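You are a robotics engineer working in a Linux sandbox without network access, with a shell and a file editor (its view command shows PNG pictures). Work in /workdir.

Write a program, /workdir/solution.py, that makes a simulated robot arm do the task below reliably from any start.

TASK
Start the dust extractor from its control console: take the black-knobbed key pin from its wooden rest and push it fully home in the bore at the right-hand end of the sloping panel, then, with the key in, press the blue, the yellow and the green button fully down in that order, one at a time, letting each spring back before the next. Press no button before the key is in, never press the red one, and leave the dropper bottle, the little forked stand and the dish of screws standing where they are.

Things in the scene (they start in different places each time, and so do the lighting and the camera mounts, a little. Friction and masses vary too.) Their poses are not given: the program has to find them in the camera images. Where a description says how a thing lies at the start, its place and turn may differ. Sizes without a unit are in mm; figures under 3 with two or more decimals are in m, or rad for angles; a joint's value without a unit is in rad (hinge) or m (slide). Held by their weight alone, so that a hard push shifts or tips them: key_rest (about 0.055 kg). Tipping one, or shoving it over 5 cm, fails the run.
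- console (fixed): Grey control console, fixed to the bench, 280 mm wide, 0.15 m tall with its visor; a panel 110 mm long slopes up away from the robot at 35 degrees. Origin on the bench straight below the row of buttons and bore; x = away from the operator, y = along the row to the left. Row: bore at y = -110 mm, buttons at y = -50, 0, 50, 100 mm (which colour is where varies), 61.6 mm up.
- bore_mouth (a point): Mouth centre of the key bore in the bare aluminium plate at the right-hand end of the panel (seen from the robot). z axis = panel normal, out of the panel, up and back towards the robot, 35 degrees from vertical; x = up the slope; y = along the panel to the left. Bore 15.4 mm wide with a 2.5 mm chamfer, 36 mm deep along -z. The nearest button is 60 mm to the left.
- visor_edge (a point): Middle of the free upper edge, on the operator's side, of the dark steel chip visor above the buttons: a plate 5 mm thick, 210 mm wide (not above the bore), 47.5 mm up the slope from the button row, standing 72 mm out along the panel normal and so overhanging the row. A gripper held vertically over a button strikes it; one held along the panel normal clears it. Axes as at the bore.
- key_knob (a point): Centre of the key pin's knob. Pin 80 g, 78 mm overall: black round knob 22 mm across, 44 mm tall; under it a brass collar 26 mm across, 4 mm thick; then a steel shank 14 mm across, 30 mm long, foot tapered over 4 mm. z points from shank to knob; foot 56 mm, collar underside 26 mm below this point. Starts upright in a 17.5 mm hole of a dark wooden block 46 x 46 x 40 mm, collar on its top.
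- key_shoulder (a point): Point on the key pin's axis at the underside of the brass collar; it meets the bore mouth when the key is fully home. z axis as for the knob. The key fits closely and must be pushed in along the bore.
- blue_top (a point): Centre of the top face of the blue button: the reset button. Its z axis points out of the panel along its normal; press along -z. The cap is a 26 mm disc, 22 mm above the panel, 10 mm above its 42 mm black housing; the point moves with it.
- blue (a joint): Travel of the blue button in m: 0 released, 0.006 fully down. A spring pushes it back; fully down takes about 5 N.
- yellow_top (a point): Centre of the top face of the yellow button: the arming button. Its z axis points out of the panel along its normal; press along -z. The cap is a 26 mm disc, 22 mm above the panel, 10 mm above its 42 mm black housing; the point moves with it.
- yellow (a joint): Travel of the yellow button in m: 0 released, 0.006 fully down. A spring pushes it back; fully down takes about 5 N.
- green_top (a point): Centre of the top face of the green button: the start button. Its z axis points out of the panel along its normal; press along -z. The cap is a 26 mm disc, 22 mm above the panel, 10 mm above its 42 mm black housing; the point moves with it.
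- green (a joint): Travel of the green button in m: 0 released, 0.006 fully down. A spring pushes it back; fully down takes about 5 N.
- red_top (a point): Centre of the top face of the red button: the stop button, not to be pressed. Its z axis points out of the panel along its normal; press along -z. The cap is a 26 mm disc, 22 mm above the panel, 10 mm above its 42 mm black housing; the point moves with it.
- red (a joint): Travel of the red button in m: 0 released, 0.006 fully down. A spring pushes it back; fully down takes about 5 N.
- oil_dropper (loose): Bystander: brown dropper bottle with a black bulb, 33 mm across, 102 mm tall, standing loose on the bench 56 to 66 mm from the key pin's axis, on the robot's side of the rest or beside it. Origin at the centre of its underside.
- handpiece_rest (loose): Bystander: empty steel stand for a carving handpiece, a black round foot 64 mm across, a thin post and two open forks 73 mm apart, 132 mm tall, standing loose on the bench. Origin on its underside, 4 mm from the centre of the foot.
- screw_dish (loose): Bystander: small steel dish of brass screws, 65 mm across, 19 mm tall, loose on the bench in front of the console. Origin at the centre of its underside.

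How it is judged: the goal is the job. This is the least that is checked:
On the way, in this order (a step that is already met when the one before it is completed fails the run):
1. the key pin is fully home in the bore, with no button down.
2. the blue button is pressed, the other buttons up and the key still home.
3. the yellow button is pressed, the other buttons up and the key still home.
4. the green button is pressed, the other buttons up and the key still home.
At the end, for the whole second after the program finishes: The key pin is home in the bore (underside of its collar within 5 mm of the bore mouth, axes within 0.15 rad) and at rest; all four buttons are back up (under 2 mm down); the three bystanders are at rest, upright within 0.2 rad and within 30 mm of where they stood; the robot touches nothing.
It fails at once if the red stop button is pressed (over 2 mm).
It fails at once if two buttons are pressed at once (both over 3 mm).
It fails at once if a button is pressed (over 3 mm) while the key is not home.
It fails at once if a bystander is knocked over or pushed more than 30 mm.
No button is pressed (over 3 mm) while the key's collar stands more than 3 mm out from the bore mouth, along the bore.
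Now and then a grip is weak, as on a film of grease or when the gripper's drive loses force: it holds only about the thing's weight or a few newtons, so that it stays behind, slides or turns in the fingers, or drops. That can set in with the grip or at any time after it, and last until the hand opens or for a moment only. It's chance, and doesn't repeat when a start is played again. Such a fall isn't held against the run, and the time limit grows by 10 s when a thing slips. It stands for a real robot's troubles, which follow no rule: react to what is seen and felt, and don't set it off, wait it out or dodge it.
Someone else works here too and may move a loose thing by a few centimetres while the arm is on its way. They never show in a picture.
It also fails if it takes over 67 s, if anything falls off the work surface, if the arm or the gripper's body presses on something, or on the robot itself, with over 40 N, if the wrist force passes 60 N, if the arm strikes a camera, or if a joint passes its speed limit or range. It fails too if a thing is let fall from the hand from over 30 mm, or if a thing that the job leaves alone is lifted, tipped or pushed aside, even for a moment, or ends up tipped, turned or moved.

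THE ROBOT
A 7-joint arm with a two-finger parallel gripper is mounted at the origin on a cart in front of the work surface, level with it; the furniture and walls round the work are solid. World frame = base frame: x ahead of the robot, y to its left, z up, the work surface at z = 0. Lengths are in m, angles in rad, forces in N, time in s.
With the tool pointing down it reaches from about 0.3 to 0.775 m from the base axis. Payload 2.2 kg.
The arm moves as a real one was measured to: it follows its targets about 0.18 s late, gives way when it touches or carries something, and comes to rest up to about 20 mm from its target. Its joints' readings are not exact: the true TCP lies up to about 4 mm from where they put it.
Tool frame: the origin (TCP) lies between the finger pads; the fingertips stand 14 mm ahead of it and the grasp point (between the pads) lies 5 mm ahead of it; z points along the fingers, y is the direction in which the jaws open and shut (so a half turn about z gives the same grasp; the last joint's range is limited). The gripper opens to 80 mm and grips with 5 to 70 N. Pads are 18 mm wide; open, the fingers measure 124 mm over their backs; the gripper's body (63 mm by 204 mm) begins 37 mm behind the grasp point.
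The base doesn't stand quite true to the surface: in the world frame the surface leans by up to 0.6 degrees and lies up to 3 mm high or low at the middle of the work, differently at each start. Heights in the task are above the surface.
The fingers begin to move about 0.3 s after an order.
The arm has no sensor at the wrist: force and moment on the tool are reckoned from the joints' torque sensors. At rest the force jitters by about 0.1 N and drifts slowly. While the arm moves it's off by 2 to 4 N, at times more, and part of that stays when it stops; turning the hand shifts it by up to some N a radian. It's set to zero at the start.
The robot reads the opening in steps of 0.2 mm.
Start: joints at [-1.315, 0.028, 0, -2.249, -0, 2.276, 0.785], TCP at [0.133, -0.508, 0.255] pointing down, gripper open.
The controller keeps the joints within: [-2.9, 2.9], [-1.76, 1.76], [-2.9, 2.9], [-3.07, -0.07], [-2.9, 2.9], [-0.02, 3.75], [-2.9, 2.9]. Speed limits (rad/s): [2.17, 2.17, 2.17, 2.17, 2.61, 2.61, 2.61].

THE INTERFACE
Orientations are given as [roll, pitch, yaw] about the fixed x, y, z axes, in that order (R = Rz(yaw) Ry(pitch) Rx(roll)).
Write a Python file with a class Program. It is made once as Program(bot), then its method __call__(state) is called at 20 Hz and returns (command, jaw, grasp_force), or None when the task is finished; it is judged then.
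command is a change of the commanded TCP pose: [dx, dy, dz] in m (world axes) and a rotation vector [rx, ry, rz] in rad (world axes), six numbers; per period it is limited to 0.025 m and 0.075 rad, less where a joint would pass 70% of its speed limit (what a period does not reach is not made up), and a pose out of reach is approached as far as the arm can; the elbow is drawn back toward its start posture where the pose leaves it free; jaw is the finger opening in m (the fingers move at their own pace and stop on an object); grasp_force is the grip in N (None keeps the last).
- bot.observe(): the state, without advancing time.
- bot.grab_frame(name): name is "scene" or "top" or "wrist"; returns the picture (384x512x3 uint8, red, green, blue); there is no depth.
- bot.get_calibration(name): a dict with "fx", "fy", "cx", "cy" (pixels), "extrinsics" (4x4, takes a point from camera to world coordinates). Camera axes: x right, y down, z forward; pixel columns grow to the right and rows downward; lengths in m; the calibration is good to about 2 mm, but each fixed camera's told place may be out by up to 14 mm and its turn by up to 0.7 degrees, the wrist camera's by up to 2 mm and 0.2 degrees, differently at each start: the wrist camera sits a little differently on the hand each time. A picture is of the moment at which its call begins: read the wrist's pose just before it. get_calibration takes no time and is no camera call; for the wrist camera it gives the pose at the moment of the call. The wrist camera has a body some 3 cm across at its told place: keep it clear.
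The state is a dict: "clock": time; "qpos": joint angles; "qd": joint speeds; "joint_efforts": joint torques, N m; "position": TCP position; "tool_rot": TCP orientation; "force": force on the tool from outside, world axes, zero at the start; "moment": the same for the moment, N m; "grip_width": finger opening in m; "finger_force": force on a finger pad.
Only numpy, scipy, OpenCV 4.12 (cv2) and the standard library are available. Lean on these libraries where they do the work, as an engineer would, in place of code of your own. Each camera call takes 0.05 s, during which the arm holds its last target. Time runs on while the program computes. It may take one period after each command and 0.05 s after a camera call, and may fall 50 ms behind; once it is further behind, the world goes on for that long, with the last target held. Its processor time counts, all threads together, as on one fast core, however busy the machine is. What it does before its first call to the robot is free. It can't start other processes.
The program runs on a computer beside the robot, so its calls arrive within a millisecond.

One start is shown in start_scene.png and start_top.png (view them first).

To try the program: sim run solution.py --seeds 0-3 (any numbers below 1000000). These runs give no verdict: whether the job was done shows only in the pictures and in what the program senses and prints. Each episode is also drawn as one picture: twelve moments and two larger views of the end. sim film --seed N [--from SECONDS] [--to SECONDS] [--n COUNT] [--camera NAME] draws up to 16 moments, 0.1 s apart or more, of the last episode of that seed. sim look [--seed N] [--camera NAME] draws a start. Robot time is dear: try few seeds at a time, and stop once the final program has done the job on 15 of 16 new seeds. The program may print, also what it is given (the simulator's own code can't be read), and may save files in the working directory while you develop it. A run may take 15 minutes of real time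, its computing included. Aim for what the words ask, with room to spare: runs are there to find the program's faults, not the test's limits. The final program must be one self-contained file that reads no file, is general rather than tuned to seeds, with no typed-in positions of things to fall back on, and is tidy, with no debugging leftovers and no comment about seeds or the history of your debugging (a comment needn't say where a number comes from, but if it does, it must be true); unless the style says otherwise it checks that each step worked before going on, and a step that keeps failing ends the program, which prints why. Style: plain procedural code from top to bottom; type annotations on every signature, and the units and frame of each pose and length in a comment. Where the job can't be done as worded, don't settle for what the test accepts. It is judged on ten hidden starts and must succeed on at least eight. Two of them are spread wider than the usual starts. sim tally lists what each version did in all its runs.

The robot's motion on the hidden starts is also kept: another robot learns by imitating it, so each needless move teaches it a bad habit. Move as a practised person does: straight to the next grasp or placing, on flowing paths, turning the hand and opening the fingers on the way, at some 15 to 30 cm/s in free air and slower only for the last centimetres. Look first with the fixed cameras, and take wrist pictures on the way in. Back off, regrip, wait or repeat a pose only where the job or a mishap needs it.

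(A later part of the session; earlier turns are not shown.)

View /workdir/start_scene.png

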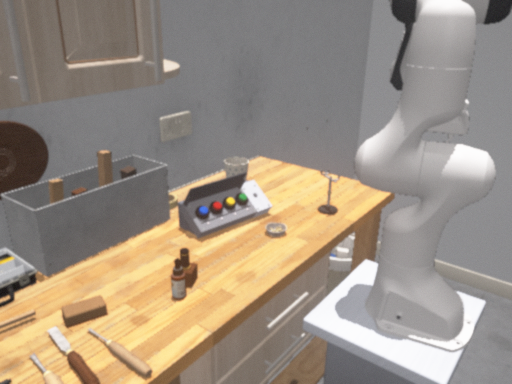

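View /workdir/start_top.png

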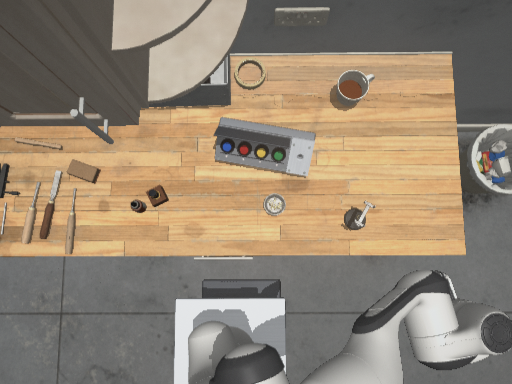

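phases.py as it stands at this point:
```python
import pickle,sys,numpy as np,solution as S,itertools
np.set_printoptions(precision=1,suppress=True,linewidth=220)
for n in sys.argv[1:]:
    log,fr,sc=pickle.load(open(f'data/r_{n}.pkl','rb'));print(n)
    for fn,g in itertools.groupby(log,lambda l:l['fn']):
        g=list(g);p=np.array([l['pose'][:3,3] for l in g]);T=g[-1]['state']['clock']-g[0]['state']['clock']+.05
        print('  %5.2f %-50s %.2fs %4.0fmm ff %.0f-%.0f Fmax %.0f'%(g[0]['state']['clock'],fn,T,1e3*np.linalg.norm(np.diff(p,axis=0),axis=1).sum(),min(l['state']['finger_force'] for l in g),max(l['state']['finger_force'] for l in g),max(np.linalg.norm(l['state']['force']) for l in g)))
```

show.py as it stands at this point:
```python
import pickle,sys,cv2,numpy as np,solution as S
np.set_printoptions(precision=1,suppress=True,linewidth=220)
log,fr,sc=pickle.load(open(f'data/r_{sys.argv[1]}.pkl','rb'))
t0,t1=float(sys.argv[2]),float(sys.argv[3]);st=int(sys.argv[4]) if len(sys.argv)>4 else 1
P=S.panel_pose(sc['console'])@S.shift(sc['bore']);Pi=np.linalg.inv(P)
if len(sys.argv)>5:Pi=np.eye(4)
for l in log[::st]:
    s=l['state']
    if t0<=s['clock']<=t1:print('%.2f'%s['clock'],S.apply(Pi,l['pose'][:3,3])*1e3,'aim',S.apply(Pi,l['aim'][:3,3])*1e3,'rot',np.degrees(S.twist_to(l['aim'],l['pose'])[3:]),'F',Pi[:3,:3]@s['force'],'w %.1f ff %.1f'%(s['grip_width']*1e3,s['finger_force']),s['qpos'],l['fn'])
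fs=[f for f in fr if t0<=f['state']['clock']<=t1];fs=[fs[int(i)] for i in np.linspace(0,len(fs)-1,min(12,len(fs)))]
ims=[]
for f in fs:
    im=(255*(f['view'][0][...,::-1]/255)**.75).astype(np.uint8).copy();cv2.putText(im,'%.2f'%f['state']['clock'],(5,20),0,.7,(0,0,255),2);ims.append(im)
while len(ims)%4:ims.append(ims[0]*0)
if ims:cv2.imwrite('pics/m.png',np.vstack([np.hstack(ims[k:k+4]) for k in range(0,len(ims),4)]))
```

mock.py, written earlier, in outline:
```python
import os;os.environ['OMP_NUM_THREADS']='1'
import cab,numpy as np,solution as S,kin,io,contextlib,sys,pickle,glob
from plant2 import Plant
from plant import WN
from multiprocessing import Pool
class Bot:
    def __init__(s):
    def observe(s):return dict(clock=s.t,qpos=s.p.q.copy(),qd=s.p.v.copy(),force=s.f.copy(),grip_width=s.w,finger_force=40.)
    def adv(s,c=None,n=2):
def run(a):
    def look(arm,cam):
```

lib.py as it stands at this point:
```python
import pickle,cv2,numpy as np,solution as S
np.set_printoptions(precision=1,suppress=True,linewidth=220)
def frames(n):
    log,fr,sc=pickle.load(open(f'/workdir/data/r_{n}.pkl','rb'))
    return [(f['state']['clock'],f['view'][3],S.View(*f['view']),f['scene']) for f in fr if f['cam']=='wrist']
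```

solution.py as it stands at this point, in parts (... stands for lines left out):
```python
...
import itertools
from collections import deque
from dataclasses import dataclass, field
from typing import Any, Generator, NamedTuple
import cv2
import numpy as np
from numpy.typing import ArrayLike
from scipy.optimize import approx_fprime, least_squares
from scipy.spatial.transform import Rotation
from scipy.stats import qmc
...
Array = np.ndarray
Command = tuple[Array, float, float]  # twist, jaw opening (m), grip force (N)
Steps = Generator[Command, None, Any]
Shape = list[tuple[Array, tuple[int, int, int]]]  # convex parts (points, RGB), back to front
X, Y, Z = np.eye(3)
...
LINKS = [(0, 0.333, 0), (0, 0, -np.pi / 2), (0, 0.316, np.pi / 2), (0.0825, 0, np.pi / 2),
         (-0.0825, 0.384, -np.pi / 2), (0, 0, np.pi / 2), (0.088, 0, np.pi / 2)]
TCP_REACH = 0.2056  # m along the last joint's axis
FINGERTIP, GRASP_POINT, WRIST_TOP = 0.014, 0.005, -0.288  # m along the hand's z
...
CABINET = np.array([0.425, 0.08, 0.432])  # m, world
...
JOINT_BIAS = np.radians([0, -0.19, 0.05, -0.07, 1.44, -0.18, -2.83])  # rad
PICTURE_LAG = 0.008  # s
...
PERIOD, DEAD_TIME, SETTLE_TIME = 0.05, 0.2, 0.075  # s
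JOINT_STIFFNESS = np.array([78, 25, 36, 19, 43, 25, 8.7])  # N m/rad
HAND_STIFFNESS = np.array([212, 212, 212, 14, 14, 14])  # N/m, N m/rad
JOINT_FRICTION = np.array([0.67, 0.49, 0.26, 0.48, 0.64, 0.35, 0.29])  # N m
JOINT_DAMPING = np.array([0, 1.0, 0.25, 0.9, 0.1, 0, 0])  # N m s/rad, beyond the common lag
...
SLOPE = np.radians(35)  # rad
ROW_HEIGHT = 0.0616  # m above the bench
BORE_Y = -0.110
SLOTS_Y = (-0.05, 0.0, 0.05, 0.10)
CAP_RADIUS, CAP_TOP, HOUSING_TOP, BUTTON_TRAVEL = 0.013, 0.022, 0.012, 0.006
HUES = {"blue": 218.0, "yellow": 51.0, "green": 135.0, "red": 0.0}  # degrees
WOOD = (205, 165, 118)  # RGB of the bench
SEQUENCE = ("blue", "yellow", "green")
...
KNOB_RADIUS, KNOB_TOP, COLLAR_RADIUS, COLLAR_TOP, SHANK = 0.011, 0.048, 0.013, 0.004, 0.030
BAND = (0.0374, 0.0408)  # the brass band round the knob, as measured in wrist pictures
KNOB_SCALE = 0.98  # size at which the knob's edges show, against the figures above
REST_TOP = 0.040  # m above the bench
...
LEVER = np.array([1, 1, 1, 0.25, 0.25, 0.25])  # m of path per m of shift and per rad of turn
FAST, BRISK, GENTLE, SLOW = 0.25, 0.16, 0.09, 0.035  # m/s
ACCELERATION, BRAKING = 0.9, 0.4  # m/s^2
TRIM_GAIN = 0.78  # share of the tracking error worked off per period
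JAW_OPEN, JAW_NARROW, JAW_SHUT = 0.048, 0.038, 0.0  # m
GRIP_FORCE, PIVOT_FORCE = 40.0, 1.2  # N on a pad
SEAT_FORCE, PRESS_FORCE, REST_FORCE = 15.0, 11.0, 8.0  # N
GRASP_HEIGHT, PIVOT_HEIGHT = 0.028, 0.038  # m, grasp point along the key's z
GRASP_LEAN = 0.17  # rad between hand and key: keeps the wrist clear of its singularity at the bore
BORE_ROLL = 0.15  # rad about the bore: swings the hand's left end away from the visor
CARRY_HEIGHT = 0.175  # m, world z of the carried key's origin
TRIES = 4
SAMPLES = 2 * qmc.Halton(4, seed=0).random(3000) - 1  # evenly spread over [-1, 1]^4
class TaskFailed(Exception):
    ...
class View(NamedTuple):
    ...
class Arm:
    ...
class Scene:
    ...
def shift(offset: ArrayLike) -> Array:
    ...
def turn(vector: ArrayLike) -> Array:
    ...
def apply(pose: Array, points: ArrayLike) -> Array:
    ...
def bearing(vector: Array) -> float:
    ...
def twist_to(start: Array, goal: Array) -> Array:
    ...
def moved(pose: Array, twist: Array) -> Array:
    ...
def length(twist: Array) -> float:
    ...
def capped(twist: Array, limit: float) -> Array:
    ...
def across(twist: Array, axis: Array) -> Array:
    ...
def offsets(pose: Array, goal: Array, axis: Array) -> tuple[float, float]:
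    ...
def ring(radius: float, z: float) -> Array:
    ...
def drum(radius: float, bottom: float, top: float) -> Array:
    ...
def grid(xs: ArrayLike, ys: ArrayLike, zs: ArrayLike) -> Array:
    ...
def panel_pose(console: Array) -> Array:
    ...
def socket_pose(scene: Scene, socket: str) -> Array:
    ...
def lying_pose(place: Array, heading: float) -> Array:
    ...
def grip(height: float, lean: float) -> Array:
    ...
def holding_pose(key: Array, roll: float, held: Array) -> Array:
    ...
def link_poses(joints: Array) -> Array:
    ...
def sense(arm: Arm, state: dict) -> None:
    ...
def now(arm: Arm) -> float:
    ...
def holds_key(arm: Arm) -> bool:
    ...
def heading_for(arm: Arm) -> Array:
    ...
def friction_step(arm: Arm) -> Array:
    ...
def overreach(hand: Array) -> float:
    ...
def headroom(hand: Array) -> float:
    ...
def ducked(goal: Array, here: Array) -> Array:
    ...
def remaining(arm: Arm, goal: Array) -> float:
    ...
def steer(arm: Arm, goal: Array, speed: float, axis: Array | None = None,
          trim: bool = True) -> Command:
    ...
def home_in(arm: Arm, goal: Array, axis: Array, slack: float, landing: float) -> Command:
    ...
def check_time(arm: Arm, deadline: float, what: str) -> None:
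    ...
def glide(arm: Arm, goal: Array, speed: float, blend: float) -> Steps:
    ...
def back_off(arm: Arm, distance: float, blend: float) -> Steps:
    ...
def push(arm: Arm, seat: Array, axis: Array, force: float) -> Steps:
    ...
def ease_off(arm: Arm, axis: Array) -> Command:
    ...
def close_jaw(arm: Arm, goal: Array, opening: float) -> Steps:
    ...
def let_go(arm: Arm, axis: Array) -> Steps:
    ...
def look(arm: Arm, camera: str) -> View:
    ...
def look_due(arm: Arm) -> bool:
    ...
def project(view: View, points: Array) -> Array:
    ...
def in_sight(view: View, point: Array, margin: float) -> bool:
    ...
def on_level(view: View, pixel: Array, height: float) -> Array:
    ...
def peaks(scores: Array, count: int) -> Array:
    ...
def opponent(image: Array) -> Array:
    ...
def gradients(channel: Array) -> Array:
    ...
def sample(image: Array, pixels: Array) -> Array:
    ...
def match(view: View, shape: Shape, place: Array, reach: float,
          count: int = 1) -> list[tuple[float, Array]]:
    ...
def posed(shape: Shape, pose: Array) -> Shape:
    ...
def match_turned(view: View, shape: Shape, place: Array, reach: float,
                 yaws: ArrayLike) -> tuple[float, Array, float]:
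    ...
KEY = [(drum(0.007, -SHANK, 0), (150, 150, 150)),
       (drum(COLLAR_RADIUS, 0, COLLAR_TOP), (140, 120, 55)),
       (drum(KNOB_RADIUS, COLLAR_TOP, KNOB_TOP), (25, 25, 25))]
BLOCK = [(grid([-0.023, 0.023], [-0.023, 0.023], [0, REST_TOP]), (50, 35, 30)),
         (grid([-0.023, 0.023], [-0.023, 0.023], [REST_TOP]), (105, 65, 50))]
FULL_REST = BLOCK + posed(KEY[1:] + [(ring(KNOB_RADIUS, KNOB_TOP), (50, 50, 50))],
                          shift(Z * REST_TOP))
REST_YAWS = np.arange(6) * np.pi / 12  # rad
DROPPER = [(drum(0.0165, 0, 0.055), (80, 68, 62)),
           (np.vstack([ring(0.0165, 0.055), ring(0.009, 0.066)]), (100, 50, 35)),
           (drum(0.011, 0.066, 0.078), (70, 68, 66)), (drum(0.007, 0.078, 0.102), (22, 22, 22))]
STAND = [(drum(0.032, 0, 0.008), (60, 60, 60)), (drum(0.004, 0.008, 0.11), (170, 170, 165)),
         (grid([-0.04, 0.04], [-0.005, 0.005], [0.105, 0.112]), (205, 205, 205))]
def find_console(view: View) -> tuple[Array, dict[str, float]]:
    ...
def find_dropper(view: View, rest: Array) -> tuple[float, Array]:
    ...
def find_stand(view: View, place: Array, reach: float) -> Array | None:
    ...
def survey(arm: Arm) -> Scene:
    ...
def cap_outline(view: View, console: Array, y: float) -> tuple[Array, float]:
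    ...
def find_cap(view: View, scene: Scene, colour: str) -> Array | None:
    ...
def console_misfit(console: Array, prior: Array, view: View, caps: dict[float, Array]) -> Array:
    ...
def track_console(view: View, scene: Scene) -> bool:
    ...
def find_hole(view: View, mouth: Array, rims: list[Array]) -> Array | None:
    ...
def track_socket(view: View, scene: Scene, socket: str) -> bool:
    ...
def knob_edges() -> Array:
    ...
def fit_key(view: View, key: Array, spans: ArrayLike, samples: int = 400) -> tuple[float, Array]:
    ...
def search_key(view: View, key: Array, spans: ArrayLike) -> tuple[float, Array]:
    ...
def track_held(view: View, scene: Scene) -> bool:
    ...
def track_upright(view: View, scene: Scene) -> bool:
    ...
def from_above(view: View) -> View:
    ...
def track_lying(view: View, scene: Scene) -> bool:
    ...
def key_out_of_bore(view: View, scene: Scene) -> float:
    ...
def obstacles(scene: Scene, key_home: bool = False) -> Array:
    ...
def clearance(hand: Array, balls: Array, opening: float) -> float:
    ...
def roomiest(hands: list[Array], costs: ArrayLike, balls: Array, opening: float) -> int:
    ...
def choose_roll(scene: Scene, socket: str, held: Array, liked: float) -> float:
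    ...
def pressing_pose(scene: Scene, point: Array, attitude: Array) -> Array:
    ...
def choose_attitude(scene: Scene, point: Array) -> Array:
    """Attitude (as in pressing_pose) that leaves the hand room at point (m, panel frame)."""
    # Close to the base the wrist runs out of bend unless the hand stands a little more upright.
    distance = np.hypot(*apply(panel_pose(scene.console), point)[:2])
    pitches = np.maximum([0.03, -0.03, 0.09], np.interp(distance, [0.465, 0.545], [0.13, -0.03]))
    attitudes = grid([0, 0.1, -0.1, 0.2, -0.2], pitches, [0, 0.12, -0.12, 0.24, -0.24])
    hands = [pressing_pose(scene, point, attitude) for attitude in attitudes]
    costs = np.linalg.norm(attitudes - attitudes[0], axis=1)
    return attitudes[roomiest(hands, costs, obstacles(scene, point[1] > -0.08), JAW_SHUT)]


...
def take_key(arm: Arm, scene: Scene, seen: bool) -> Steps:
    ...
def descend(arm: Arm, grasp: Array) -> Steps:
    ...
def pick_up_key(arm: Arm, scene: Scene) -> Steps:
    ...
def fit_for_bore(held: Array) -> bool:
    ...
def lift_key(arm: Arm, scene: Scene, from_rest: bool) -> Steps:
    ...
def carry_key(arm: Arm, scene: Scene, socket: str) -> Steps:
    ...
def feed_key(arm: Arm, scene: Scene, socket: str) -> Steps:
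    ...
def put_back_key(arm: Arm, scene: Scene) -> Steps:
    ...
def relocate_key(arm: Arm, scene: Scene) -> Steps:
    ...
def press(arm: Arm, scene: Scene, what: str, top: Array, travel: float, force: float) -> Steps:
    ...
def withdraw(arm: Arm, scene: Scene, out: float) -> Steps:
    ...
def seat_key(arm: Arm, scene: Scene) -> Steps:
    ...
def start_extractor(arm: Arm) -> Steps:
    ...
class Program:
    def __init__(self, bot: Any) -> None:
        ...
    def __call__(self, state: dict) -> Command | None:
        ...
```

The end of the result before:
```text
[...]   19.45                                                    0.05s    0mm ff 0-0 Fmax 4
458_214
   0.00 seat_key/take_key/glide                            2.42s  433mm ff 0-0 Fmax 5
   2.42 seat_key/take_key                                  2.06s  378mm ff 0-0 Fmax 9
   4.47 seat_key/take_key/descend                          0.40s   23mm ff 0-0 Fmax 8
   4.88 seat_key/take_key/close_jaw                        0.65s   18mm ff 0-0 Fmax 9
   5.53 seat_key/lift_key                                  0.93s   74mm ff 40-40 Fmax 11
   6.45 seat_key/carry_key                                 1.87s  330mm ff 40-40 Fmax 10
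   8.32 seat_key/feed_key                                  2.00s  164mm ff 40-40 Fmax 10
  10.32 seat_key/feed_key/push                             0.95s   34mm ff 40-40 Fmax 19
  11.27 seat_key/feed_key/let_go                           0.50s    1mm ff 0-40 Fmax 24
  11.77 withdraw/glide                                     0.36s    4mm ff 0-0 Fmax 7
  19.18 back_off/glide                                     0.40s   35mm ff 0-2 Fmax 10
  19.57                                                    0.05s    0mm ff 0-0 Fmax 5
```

```bash
cd /workdir && python phases.py 409_116 | grep press; python show.py 409_116 12.0 16.3 | cut -c1-128 | awk 'NR>14'; python - <<'E'
from lib import *
log,fr,sc=pickle.load(open('data/r_409_116.pkl','rb'));np.set_printoptions(precision=4);print(sc['slots'],sc['stand'][:3,3])
for f in fr[-14:]:print('%.2f'%f['state']['clock'],f['scene']['console'])
print(sc['console'])
s=S.Scene(**sc)
for c in S.SEQUENCE:print(S.choose_attitude(s,np.array([0,s.slots[c],.016])))
E
```

```text
  12.07 press                                              1.80s  193mm ff 0-0 Fmax 6
  13.88 press/push                                         0.25s    6mm ff 1-3 Fmax 8
  14.12 press                                              1.80s   73mm ff 0-9 Fmax 21
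  15.93 press/push                                         0.30s    8mm ff 0-2 Fmax 5
  16.23 press                                              1.50s   79mm ff 0-10 Fmax 19
  17.73 press/push                                         0.35s    9mm ff 0-2 Fmax 5
  18.07 press                                              0.25s    0mm ff 3-10 Fmax 19
12.82 [-8.2 73.5 94.6] aim [ -0.5 113.6  80.6] rot [0.9 6.8 2.9] F [ 0.  -3.8 -1.3] w 0.5 ff 0.0 [-1.2  0.4  1.  -2.5  0.7  3.4 
12.88 [-8.2 78.1 93.2] aim [ -0.5 116.4  74.5] rot [0.6 6.2 2.7] F [ 0.5 -3.6 -1.2] w 0.5 ff 0.0 [-1.2  0.5  1.  -2.6  0.7  3.5 
12.93 [-5.2 87.2 88.3] aim [ -1.2 114.8  63. ] rot [-0.2  3.7  1.5] F [ 0.3 -3.5 -0.2] w 0.5 ff 0.0 [-1.2  0.5  1.  -2.6  0.7  3
13.03 [-3.4 92.3 84.3] aim [ -1.  114.9  58.7] rot [-0.   2.7  1.3] F [-0.6 -1.8  0.2] w 0.5 ff 0.0 [-1.2  0.5  1.  -2.6  0.6  3
13.07 [-2.6 97.3 80.2] aim [ -0.9 115.2  55.6] rot [0.3 2.1 1.2] F [ 1.3 -1.2  0.5] w 0.5 ff 0.0 [-1.2  0.6  1.  -2.6  0.6  3.7 
13.12 [ -2.8 101.6  75.7] aim [ -0.9 115.1  53. ] rot [0.7 1.8 1.2] F [ 0.2 -1.   0.4] w 0.5 ff 0.0 [-1.2  0.6  1.  -2.6  0.6  3
13.18 [ -3.  104.4  71.1] aim [ -0.9 115.1  51.1] rot [0.9 1.5 1.1] F [ 0.5 -0.5  0.1] w 0.5 ff 0.0 [-1.2  0.6  1.  -2.6  0.6  3
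13.22 [ -2.9 106.1  66.8] aim [ -0.9 115.1  49. ] rot [1.1 1.1 0.7] F [ 0.7 -0.4  0.4] w 0.5 ff 0.0 [-1.1  0.6  0.9 -2.6  0.5  3
13.28 [ -2.5 107.2  62.6] aim [ -0.9 115.1  47.3] rot [1.1 0.7 0.4] F [ 1.7 -1.1  0.3] w 0.5 ff 0.0 [-1.1  0.6  0.9 -2.6  0.5  3
13.32 [ -2.5 108.6  58.8] aim [ -0.9 115.1  45.5] rot [1.1 0.4 0. ] F [ 1.9 -0.8  1.2] w 0.5 ff 0.0 [-1.1  0.6  0.9 -2.6  0.5  3
13.38 [ -2.8 110.7  55.1] aim [ -0.9 115.1  43.8] rot [ 1.   0.3 -0.1] F [ 0.5 -1.3  0.7] w 0.5 ff 0.0 [-1.   0.6  0.8 -2.6  0.4
13.43 [ -3.1 112.8  51.9] aim [ -0.9 115.1  42. ] rot [ 1.   0.4 -0. ] F [ 0.6 -1.7  1.3] w 0.5 ff 0.0 [-1.   0.6  0.8 -2.6  0.4
13.47 [ -3.  114.3  49.6] aim [ -0.9 115.1  40.3] rot [0.9 0.5 0.1] F [ 0.5 -1.7  1.8] w 0.5 ff 0.0 [-1.   0.6  0.8 -2.6  0.4  3
13.53 [ -2.3 115.   47.9] aim [ -0.9 115.1  38.5] rot [0.7 0.5 0.1] F [-0.2 -1.3  2.1] w 0.5 ff 0.0 [-1.   0.6  0.8 -2.5  0.4  3
13.57 [ -1.2 114.8  46.8] aim [ -0.9 115.1  36.8] rot [0.6 0.4 0.1] F [-0.5 -1.2  2.5] w 0.5 ff 0.0 [-0.9  0.6  0.8 -2.5  0.4  3
13.62 [  0.1 114.1  45.9] aim [ -0.9 115.1  35. ] rot [0.4 0.2 0. ] F [-0.6 -0.4  2.9] w 0.5 ff 0.0 [-0.9  0.6  0.7 -2.5  0.4  3
13.68 [  1.1 113.2  45. ] aim [ -0.9 115.1  33.3] rot [ 0.3  0.1 -0.1] F [-0.7 -0.4  2.7] w 0.5 ff 0.0 [-0.9  0.6  0.7 -2.5  0.4
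13.72 [  1.6 112.4  43.9] aim [ -0.9 115.1  31.5] rot [ 0.1  0.  -0.1] F [-0.5 -0.4  2.3] w 0.5 ff 0.0 [-0.9  0.6  0.7 -2.5  0.3
13.78 [  1.5 112.1  42.5] aim [ -0.9 115.1  29.8] rot [ 0.   0.  -0.1] F [-1.  -0.7  1.8] w 0.5 ff 0.0 [-0.9  0.6  0.7 -2.5  0.3
13.82 [  1.  112.   40.8] aim [ -0.9 115.1  28. ] rot [-0.   0.  -0.1] F [-0.9 -0.7  2.1] w 0.5 ff 0.0 [-0.8  0.6  0.7 -2.5  0.3
13.88 [  0.5 112.2  39.1] aim [ -0.9 115.1  26.3] rot [-0.   0.1 -0.1] F [-0.6 -1.4  3.8] w 0.5 ff 0.8 [-0.8  0.6  0.6 -2.5  0.3
13.93 [  0.6 112.2  37.5] aim [ -0.9 115.1  24.5] rot [-0.1 -0.  -0.1] F [-1.3 -2.   3.6] w 0.5 ff 1.3 [-0.8  0.6  0.6 -2.5  0.3
13.97 [  0.6 112.2  36.1] aim [ -0.9 115.1  22.8] rot [-0.2 -0.1 -0.2] F [-0.9 -1.8  4.6] w 0.5 ff 1.7 [-0.8  0.6  0.6 -2.5  0.3
14.03 [  0.6 112.3  34.7] aim [ -0.9 115.1  21. ] rot [-0.2 -0.1 -0.2] F [-0.8 -1.6  5.4] w 0.5 ff 2.1 [-0.8  0.6  0.6 -2.5  0.3
14.07 [  0.6 112.3  33.4] aim [ -0.9 115.1  19.3] rot [-0.3 -0.1 -0.2] F [-0.3 -1.   7.8] w 0.5 ff 3.3 [-0.8  0.6  0.6 -2.5  0.3
14.12 [  0.6 112.3  33. ] aim [  0.6 112.3  33. ] rot [0. 0. 0.] F [-3.8  2.1 20.3] w 0.5 ff 9.4 [-0.7  0.6  0.5 -2.5  0.3  3.8 
14.18 [  0.6 112.4  33.1] aim [  0.5 112.5  35.2] rot [-0.2 -0.1 -0.1] F [-3.8  1.5 19.2] w 0.5 ff 8.7 [-0.7  0.6  0.5 -2.5  0.2
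14.22 [  0.6 112.4  33.1] aim [  0.3 113.   39.7] rot [-0.4 -0.3 -0.2] F [-3.9  1.2 19.9] w 0.5 ff 9.4 [-0.7  0.6  0.5 -2.5  0.2
14.28 [  0.8 112.3  33.8] aim [ -0.1 113.6  46.1] rot [-0.5 -0.4 -0.3] F [-3.4 -0.7  6.1] w 0.5 ff 2.4 [-0.7  0.6  0.5 -2.5  0.2
14.32 [  0.7 112.4  34.5] aim [ -0.3 115.3  51.1] rot [-0.8 -0.7 -0.4] F [-2.3 -1.5  4.6] w 0.5 ff 2.1 [-0.7  0.6  0.5 -2.5  0.2
14.38 [  0.6 112.4  36. ] aim [ -0.5 118.   54.6] rot [-1.3 -1.1 -0.4] F [-2.  -2.1  3. ] w 0.5 ff 1.7 [-0.7  0.6  0.5 -2.5  0.2
14.43 [  0.6 112.5  38.4] aim [ -0.6 121.7  56.5] rot [-2.2 -1.6 -0.4] F [-1.4 -3.2  1.5] w 0.5 ff 1.0 [-0.7  0.6  0.5 -2.5  0.2
14.47 [  0.9 113.3  41.3] aim [ -0.5 125.9  56.8] rot [-3.  -2.  -0.4] F [-1.  -2.7 -0.4] w 0.5 ff 0.0 [-0.7  0.5  0.5 -2.5  0.2
14.53 [  1.4 115.5  43.9] aim [ -0.4 129.5  56.9] rot [-3.5 -2.3 -0.3] F [-0.6 -1.8 -0.3] w 0.5 ff 0.0 [-0.7  0.5  0.5 -2.6  0.1
14.57 [  2.  118.1  46.1] aim [ -0.4 132.7  57.1] rot [-3.7 -2.3 -0.2] F [ 0.1 -1.1 -0.9] w 0.5 ff 0.0 [-0.7  0.5  0.5 -2.6  0.1
14.62 [  2.4 121.1  47.7] aim [ -0.3 135.8  57.1] rot [-3.8 -2.2 -0.1] F [ 0.5 -0.6 -0.7] w 0.5 ff 0.0 [-0.7  0.5  0.5 -2.6  0.1
14.68 [  2.9 124.2  49.2] aim [ -0.3 138.7  57.2] rot [-3.8 -2.2 -0.1] F [ 1.7 -0.7 -0.8] w 0.5 ff 0.0 [-0.7  0.5  0.5 -2.6  0.1
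14.72 [  3.1 126.9  50.8] aim [ -0.2 141.6  57.1] rot [-3.9 -2.1 -0.1] F [ 0.5 -1.5 -0.8] w 0.5 ff 0.0 [-0.7  0.5  0.5 -2.6  0.1
14.78 [  3.1 129.2  52.4] aim [ -0.2 144.3  57.1] rot [-4.  -2.2 -0.1] F [ 0.6 -1.9 -0.7] w 0.5 ff 0.0 [-0.7  0.5  0.5 -2.6  0.1
14.82 [  2.7 131.4  53.9] aim [ -0.1 146.9  57. ] rot [-4.1 -2.2 -0.1] F [ 0.4 -1.9 -0.5] w 0.5 ff 0.0 [-0.7  0.5  0.5 -2.6  0.1
14.88 [  2.  133.8  55. ] aim [ -0.1 149.3  56.9] rot [-4.1 -2.1 -0.1] F [ 0.6 -1.   0. ] w 0.5 ff 0.0 [-0.8  0.5  0.5 -2.6  0. 
14.93 [  1.1 136.6  55.6] aim [ -0.1 151.4  56.7] rot [-3.9 -2.  -0.2] F [ 0.5 -1.3 -0.7] w 0.5 ff 0.0 [-0.8  0.5  0.5 -2.6  0. 
14.97 [  0.4 139.6  55.8] aim [ -0.  153.5  56.4] rot [-3.7 -1.8 -0.2] F [ 0.8 -2.1 -0.1] w 0.5 ff 0.0 [-0.8  0.5  0.5 -2.6  0. 
15.03 [ -0.1 142.4  55.9] aim [  0.  155.4  56. ] rot [-3.5 -1.7 -0.1] F [ 0.7 -2.1  0.4] w 0.5 ff 0.0 [-0.8  0.4  0.5 -2.6 -0. 
15.07 [ -0.3 144.7  56. ] aim [  0.  157.2  55.4] rot [-3.4 -1.6 -0.1] F [ 1.1 -2.9 -1.1] w 0.5 ff 0.0 [-0.8  0.4  0.5 -2.6 -0. 
15.12 [ -0.4 146.7  56. ] aim [  0.1 158.8  54.7] rot [-3.2 -1.6 -0.1] F [ 0.7 -2.3 -0.8] w 0.5 ff 0.0 [-0.8  0.4  0.6 -2.6 -0. 
15.18 [ -0.4 148.7  55.8] aim [  0.1 160.2  53.9] rot [-3.1 -1.5 -0.2] F [ 0.7 -3.  -0.4] w 0.5 ff 0.0 [-0.8  0.4  0.6 -2.6 -0. 
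15.22 [ -0.3 150.6  55.6] aim [  0.1 161.4  52.7] rot [-2.9 -1.4 -0.1] F [ 1.2 -3.  -0.3] w 0.5 ff 0.0 [-0.8  0.4  0.6 -2.6 -0. 
15.28 [ -0.3 152.6  55.3] aim [  0.1 162.1  51.1] rot [-2.5 -1.2 -0.1] F [ 1.1 -3.9 -1.2] w 0.5 ff 0.0 [-0.8  0.4  0.6 -2.6 -0.1
15.32 [ -0.4 154.5  55.1] aim [  0.1 162.3  49.4] rot [-2.1 -0.9 -0.1] F [ 1.6 -3.2 -0.9] w 0.5 ff 0.0 [-0.8  0.4  0.6 -2.6 -0.1
15.38 [ -0.5 156.   54.8] aim [  0.1 162.4  47.6] rot [-1.8 -0.7 -0.1] F [ 1.9 -2.6 -1.3] w 0.5 ff 0.0 [-0.9  0.4  0.6 -2.6 -0.1
15.43 [ -0.7 157.1  54.6] aim [  0.1 162.4  45.9] rot [-1.5 -0.5 -0.1] F [ 1.5 -2.6 -1.5] w 0.5 ff 0.0 [-0.9  0.4  0.6 -2.6 -0.1
15.47 [ -1.  157.7  54.3] aim [  0.1 162.4  44.1] rot [-1.4 -0.4 -0.1] F [ 2.  -3.  -1.4] w 0.5 ff 0.0 [-0.9  0.4  0.6 -2.6 -0.1
15.53 [ -1.4 158.2  54. ] aim [  0.1 162.4  42.4] rot [-1.3 -0.3 -0.2] F [ 1.9 -3.1 -1.1] w 0.5 ff 0.0 [-0.9  0.4  0.6 -2.6 -0.1
15.57 [ -1.9 158.7  53.4] aim [  0.1 162.4  40.6] rot [-1.1 -0.2 -0.2] F [ 2.4 -3.  -0.8] w 0.5 ff 0.0 [-0.9  0.5  0.6 -2.6 -0.1
15.62 [ -2.3 159.6  52.4] aim [  0.1 162.4  38.9] rot [-1.  -0.1 -0.1] F [ 1.8 -2.3 -0.3] w 0.5 ff 0.0 [-0.9  0.5  0.6 -2.6 -0.1
15.68 [ -2.3 160.6  50.8] aim [  0.1 162.4  37.1] rot [-0.8 -0.1 -0.1] F [ 2.  -2.  -0.4] w 0.5 ff 0.0 [-0.8  0.5  0.6 -2.6 -0.1
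15.72 [ -2.1 161.4  48.8] aim [  0.1 162.4  35.4] rot [-0.7 -0.1  0. ] F [ 1.4 -1.5  0.2] w 0.5 ff 0.0 [-0.8  0.5  0.6 -2.6 -0.1
15.78 [ -1.8 161.8  46.4] aim [  0.1 162.4  33.6] rot [-0.5 -0.   0. ] F [ 1.7 -1.6  0.7] w 0.5 ff 0.0 [-0.8  0.5  0.6 -2.6 -0.1
15.82 [ -1.4 162.1  43.9] aim [  0.1 162.4  31.9] rot [-0.4  0.   0.1] F [ 2.5 -1.5  1.1] w 0.5 ff 0.0 [-0.8  0.5  0.6 -2.6 -0.1
15.88 [ -1.2 162.2  41.3] aim [  0.1 162.4  30.1] rot [-0.3  0.1  0.1] F [ 2.6 -2.2  1.1] w 0.5 ff 0.0 [-0.8  0.5  0.6 -2.6 -0.1
15.93 [ -1.  162.2  38.9] aim [  0.1 162.4  28.4] rot [-0.3  0.1  0.1] F [ 2.2 -1.7  1.3] w 0.5 ff 0.0 [-0.8  0.5  0.6 -2.6 -0.1
15.97 [ -0.9 162.3  36.6] aim [  0.1 162.4  26.6] rot [-0.2  0.2  0.1] F [ 1.6 -1.3  2.3] w 0.5 ff 0.8 [-0.8  0.5  0.6 -2.6 -0.1
16.02 [ -0.9 162.2  34.7] aim [  0.1 162.4  24.9] rot [-0.1  0.2  0.1] F [ 1.4 -0.6  3. ] w 0.5 ff 1.4 [-0.8  0.5  0.6 -2.6 -0.1
16.07 [ -0.9 162.2  33.3] aim [  0.1 162.4  23.1] rot [-0.1  0.3  0.2] F [ 1.3 -0.6  3.5] w 0.5 ff 1.8 [-0.8  0.5  0.6 -2.6 -0.1
16.12 [ -0.9 162.2  32.1] aim [  0.1 162.4  21.4] rot [-0.2  0.3  0.2] F [ 0.7 -0.7  4.8] w 0.5 ff 2.1 [-0.8  0.5  0.6 -2.6 -0.1
16.18 [ -0.9 162.2  31.2] aim [  0.1 162.4  19.6] rot [-0.2  0.3  0.2] F [ 0.5 -0.7  4.9] w 0.5 ff 2.4 [-0.8  0.5  0.5 -2.6 -0.1
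16.23 [ -0.8 162.2  30.8] aim [ -0.8 162.2  30.8] rot [0. 0. 0.] F [-2.9  1.7 17. ] w 0.5 ff 8.3 [-0.8  0.5  0.5 -2.6 -0.1  3.5 
16.27 [ -0.9 162.2  30.7] aim [ -0.8 162.2  33. ] rot [-0.1 -0.1 -0. ] F [-3.1  2.1 19. ] w 0.5 ff 9.6 [-0.8  0.5  0.5 -2.6 -0.1
{'blue': 0.0, 'yellow': 0.05, 'green': 0.1, 'red': -0.05} [ 0.4402 -0.2591  0.    ]
7.17 [ 0.5448 -0.1254 -0.0017  0.1611]
7.47 [ 0.5451 -0.1259 -0.0021  0.1647]
7.78 [ 0.5449 -0.1263 -0.0015  0.1651]
8.07 [ 0.5444 -0.1264 -0.0016  0.1639]
8.38 [ 0.545  -0.128  -0.0012  0.159 ]
8.68 [ 0.5455 -0.1282 -0.0009  0.1561]
8.97 [ 0.5457 -0.128  -0.0004  0.1556]
9.28 [ 0.5453 -0.1277  0.0001  0.1559]
9.57 [ 0.5451 -0.1277 -0.0004  0.1585]
11.22 [ 0.5451 -0.1277 -0.0004  0.1585]
11.72 [ 0.5451 -0.1277 -0.0004  0.1585]
12.32 [ 0.5451 -0.1277 -0.0004  0.1585]
12.62 [ 0.5458 -0.128  -0.0014  0.1612]
12.93 [ 0.5455 -0.1284 -0.001   0.1628]
[ 0.5449 -0.1278 -0.001   0.1647]
[-0.2  -0.03  0.12]
[0.   0.03 0.  ]
[0.   0.03 0.  ]
```

```bash
cd /workdir && python - <<'E'
from lib import *
for n in '409_116 504_269 442_213 458_214'.split():
    log,fr,sc=pickle.load(open(f'data/r_{n}.pkl','rb'));Q=np.array([l['state']['qpos'] for l in log]);print(n,'%.3f'%Q[:,5].max(),'%.2f'%Q[:,3].min(),np.abs(Q).max(0))
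E
cat > t9.py <<'E'
from mock import *
import mock
def go(a):
    seed,st=a
    ob=S.__dict__.setdefault('ob0',S.obstacles)
    def o2(sc,kh=False):
        g=np.random.default_rng(seed);sc.stand=S.shift([g.uniform(.39,.47),g.uniform(-.31,-.25) if sc.rest[1]>0 else g.uniform(.09,.16),0])@S.turn(S.Z*g.uniform(0,3.14));return ob(sc,kh)
    S.obstacles=o2;o,L,P=run((seed,{}));Q=np.array([x[3] for x in L]);return Q[:,5].max(),o['visor'],o['fail'],o['T'],o['btn'],o['mouth'],np.abs(Q[:,6]).max()
with Pool(4) as p:R=np.array(p.map(go,[(i,0) for i in range(64)]))
np.set_printoptions(precision=3);print(np.sort(R[:,0])[-10:],R[:,1].min(),R[:,2].sum(),R[:,3].max(),R[:,4].max(),R[:,5].max(),R[:,6].max())
E
python t9.py; sed -i 's/\[0.465, 0.545\], \[0.13, -0.03\]/[0.48, 0.575], [0.13, -0.03]/' solution.py; python t9.py
```

```text
409_116 3.756 -2.74 [1.3 0.6 1.  2.7 0.7 3.8 0.9]
504_269 3.626 -2.86 [1.3 0.5 0.5 2.9 0.5 3.6 1.6]
442_213 3.589 -2.79 [1.3 0.5 0.5 2.8 0.5 3.6 1.5]
458_214 3.580 -2.78 [1.3 0.5 0.5 2.8 0.5 3.6 1.5]
multiprocessing.pool.RemoteTraceback: 
"""
Traceback (most recent call last):
  File "/workdir/t9.py", line 8, in go
    S.obstacles=o2;o,L,P=run((seed,{}));Q=np.array([x[3] for x in L]);return Q[:,5].max(),o['visor'],o['fail'],o['T'],o['btn'],o['mouth'],np.abs(Q[:,6]).max()
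                         ~~~^^^^^^^^^^^
  File "/workdir/mock.py", line 47, in run
    cm=p(b.observe())
  File "/workdir/solution.py", line 1155, in __call__
    return next(self.steps, None)
  File "/workdir/solution.py", line 1131, in start_extractor
    out = yield from seat_key(arm, scene)
          ^^^^^^^^^^^^^^^^^^^^^^^^^^^^^^^
  File "/workdir/solution.py", line 1112, in seat_key
    stand = find_stand(look(arm, "top"), scene.stand[:3, 3], 0.06)
  File "/workdir/solution.py", line 559, in find_stand
    for _, guess in match(view, STAND[:2], place, reach, 5):
                    ~~~~~^^^^^^^^^^^^^^^^^^^^^^^^^^^^^^^^^^
  File "/workdir/solution.py", line 460, in match
    if not in_sight(view, centre, 0):
           ~~~~~~~~^^^^^^^^^^^^^^^^^
  File "/workdir/solution.py", line 425, in in_sight
    pixel = project(view, point)
  File "/workdir/solution.py", line 419, in project
    rays = (points - view.pose[:3, 3]) @ (view.pose[:3, :3] @ view.matrix.T)
                     ~~~~~~~~~^^^^^^^
TypeError: 'NoneType' object is not subscriptable
"""

The above exception was the direct cause of the following exception:

Traceback (most recent call last):
  File "/workdir/t9.py", line 9, in <module>
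    with Pool(4) as p:R=np.array(p.map(go,[(i,0) for i in range(64)]))
                                 ~~~~~^^^^^^^^^^^^^^^^^^^^^^^^^^^^^^^
TypeError: 'NoneType' object is not subscriptable
multiprocessing.pool.RemoteTraceback: 
"""
Traceback (most recent call last):
  File "/workdir/t9.py", line 8, in go
    S.obstacles=o2;o,L,P=run((seed,{}));Q=np.array([x[3] for x in L]);return Q[:,5].max(),o['visor'],o['fail'],o['T'],o['btn'],o['mouth'],np.abs(Q[:,6]).max()
                         ~~~^^^^^^^^^^^
  File "/workdir/mock.py", line 47, in run
    cm=p(b.observe())
  File "/workdir/solution.py", line 1155, in __call__
    return next(self.steps, None)
  File "/workdir/solution.py", line 1131, in start_extractor
    out = yield from seat_key(arm, scene)
          ^^^^^^^^^^^^^^^^^^^^^^^^^^^^^^^
  File "/workdir/solution.py", line 1112, in seat_key
    stand = find_stand(look(arm, "top"), scene.stand[:3, 3], 0.06)
  File "/workdir/solution.py", line 559, in find_stand
    for _, guess in match(view, STAND[:2], place, reach, 5):
                    ~~~~~^^^^^^^^^^^^^^^^^^^^^^^^^^^^^^^^^^
  File "/workdir/solution.py", line 460, in match
    if not in_sight(view, centre, 0):
           ~~~~~~~~^^^^^^^^^^^^^^^^^
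  File "/workdir/solution.py", line 425, in in_sight
    pixel = project(view, point)
  File "/workdir/solution.py", line 419, in project
    rays = (points - view.pose[:3, 3]) @ (view.pose[:3, :3] @ view.matrix.T)
                     ~~~~~~~~~^^^^^^^
TypeError: 'NoneType' object is not subscriptable
"""

The above exception was the direct cause of the following exception:

Traceback (most recent call last):
  File "/workdir/t9.py", line 9, in <module>
    with Pool(4) as p:R=np.array(p.map(go,[(i,0) for i in range(64)]))
                                 ~~~~~^^^^^^^^^^^^^^^^^^^^^^^^^^^^^^^
TypeError: 'NoneType' object is not subscriptable
```

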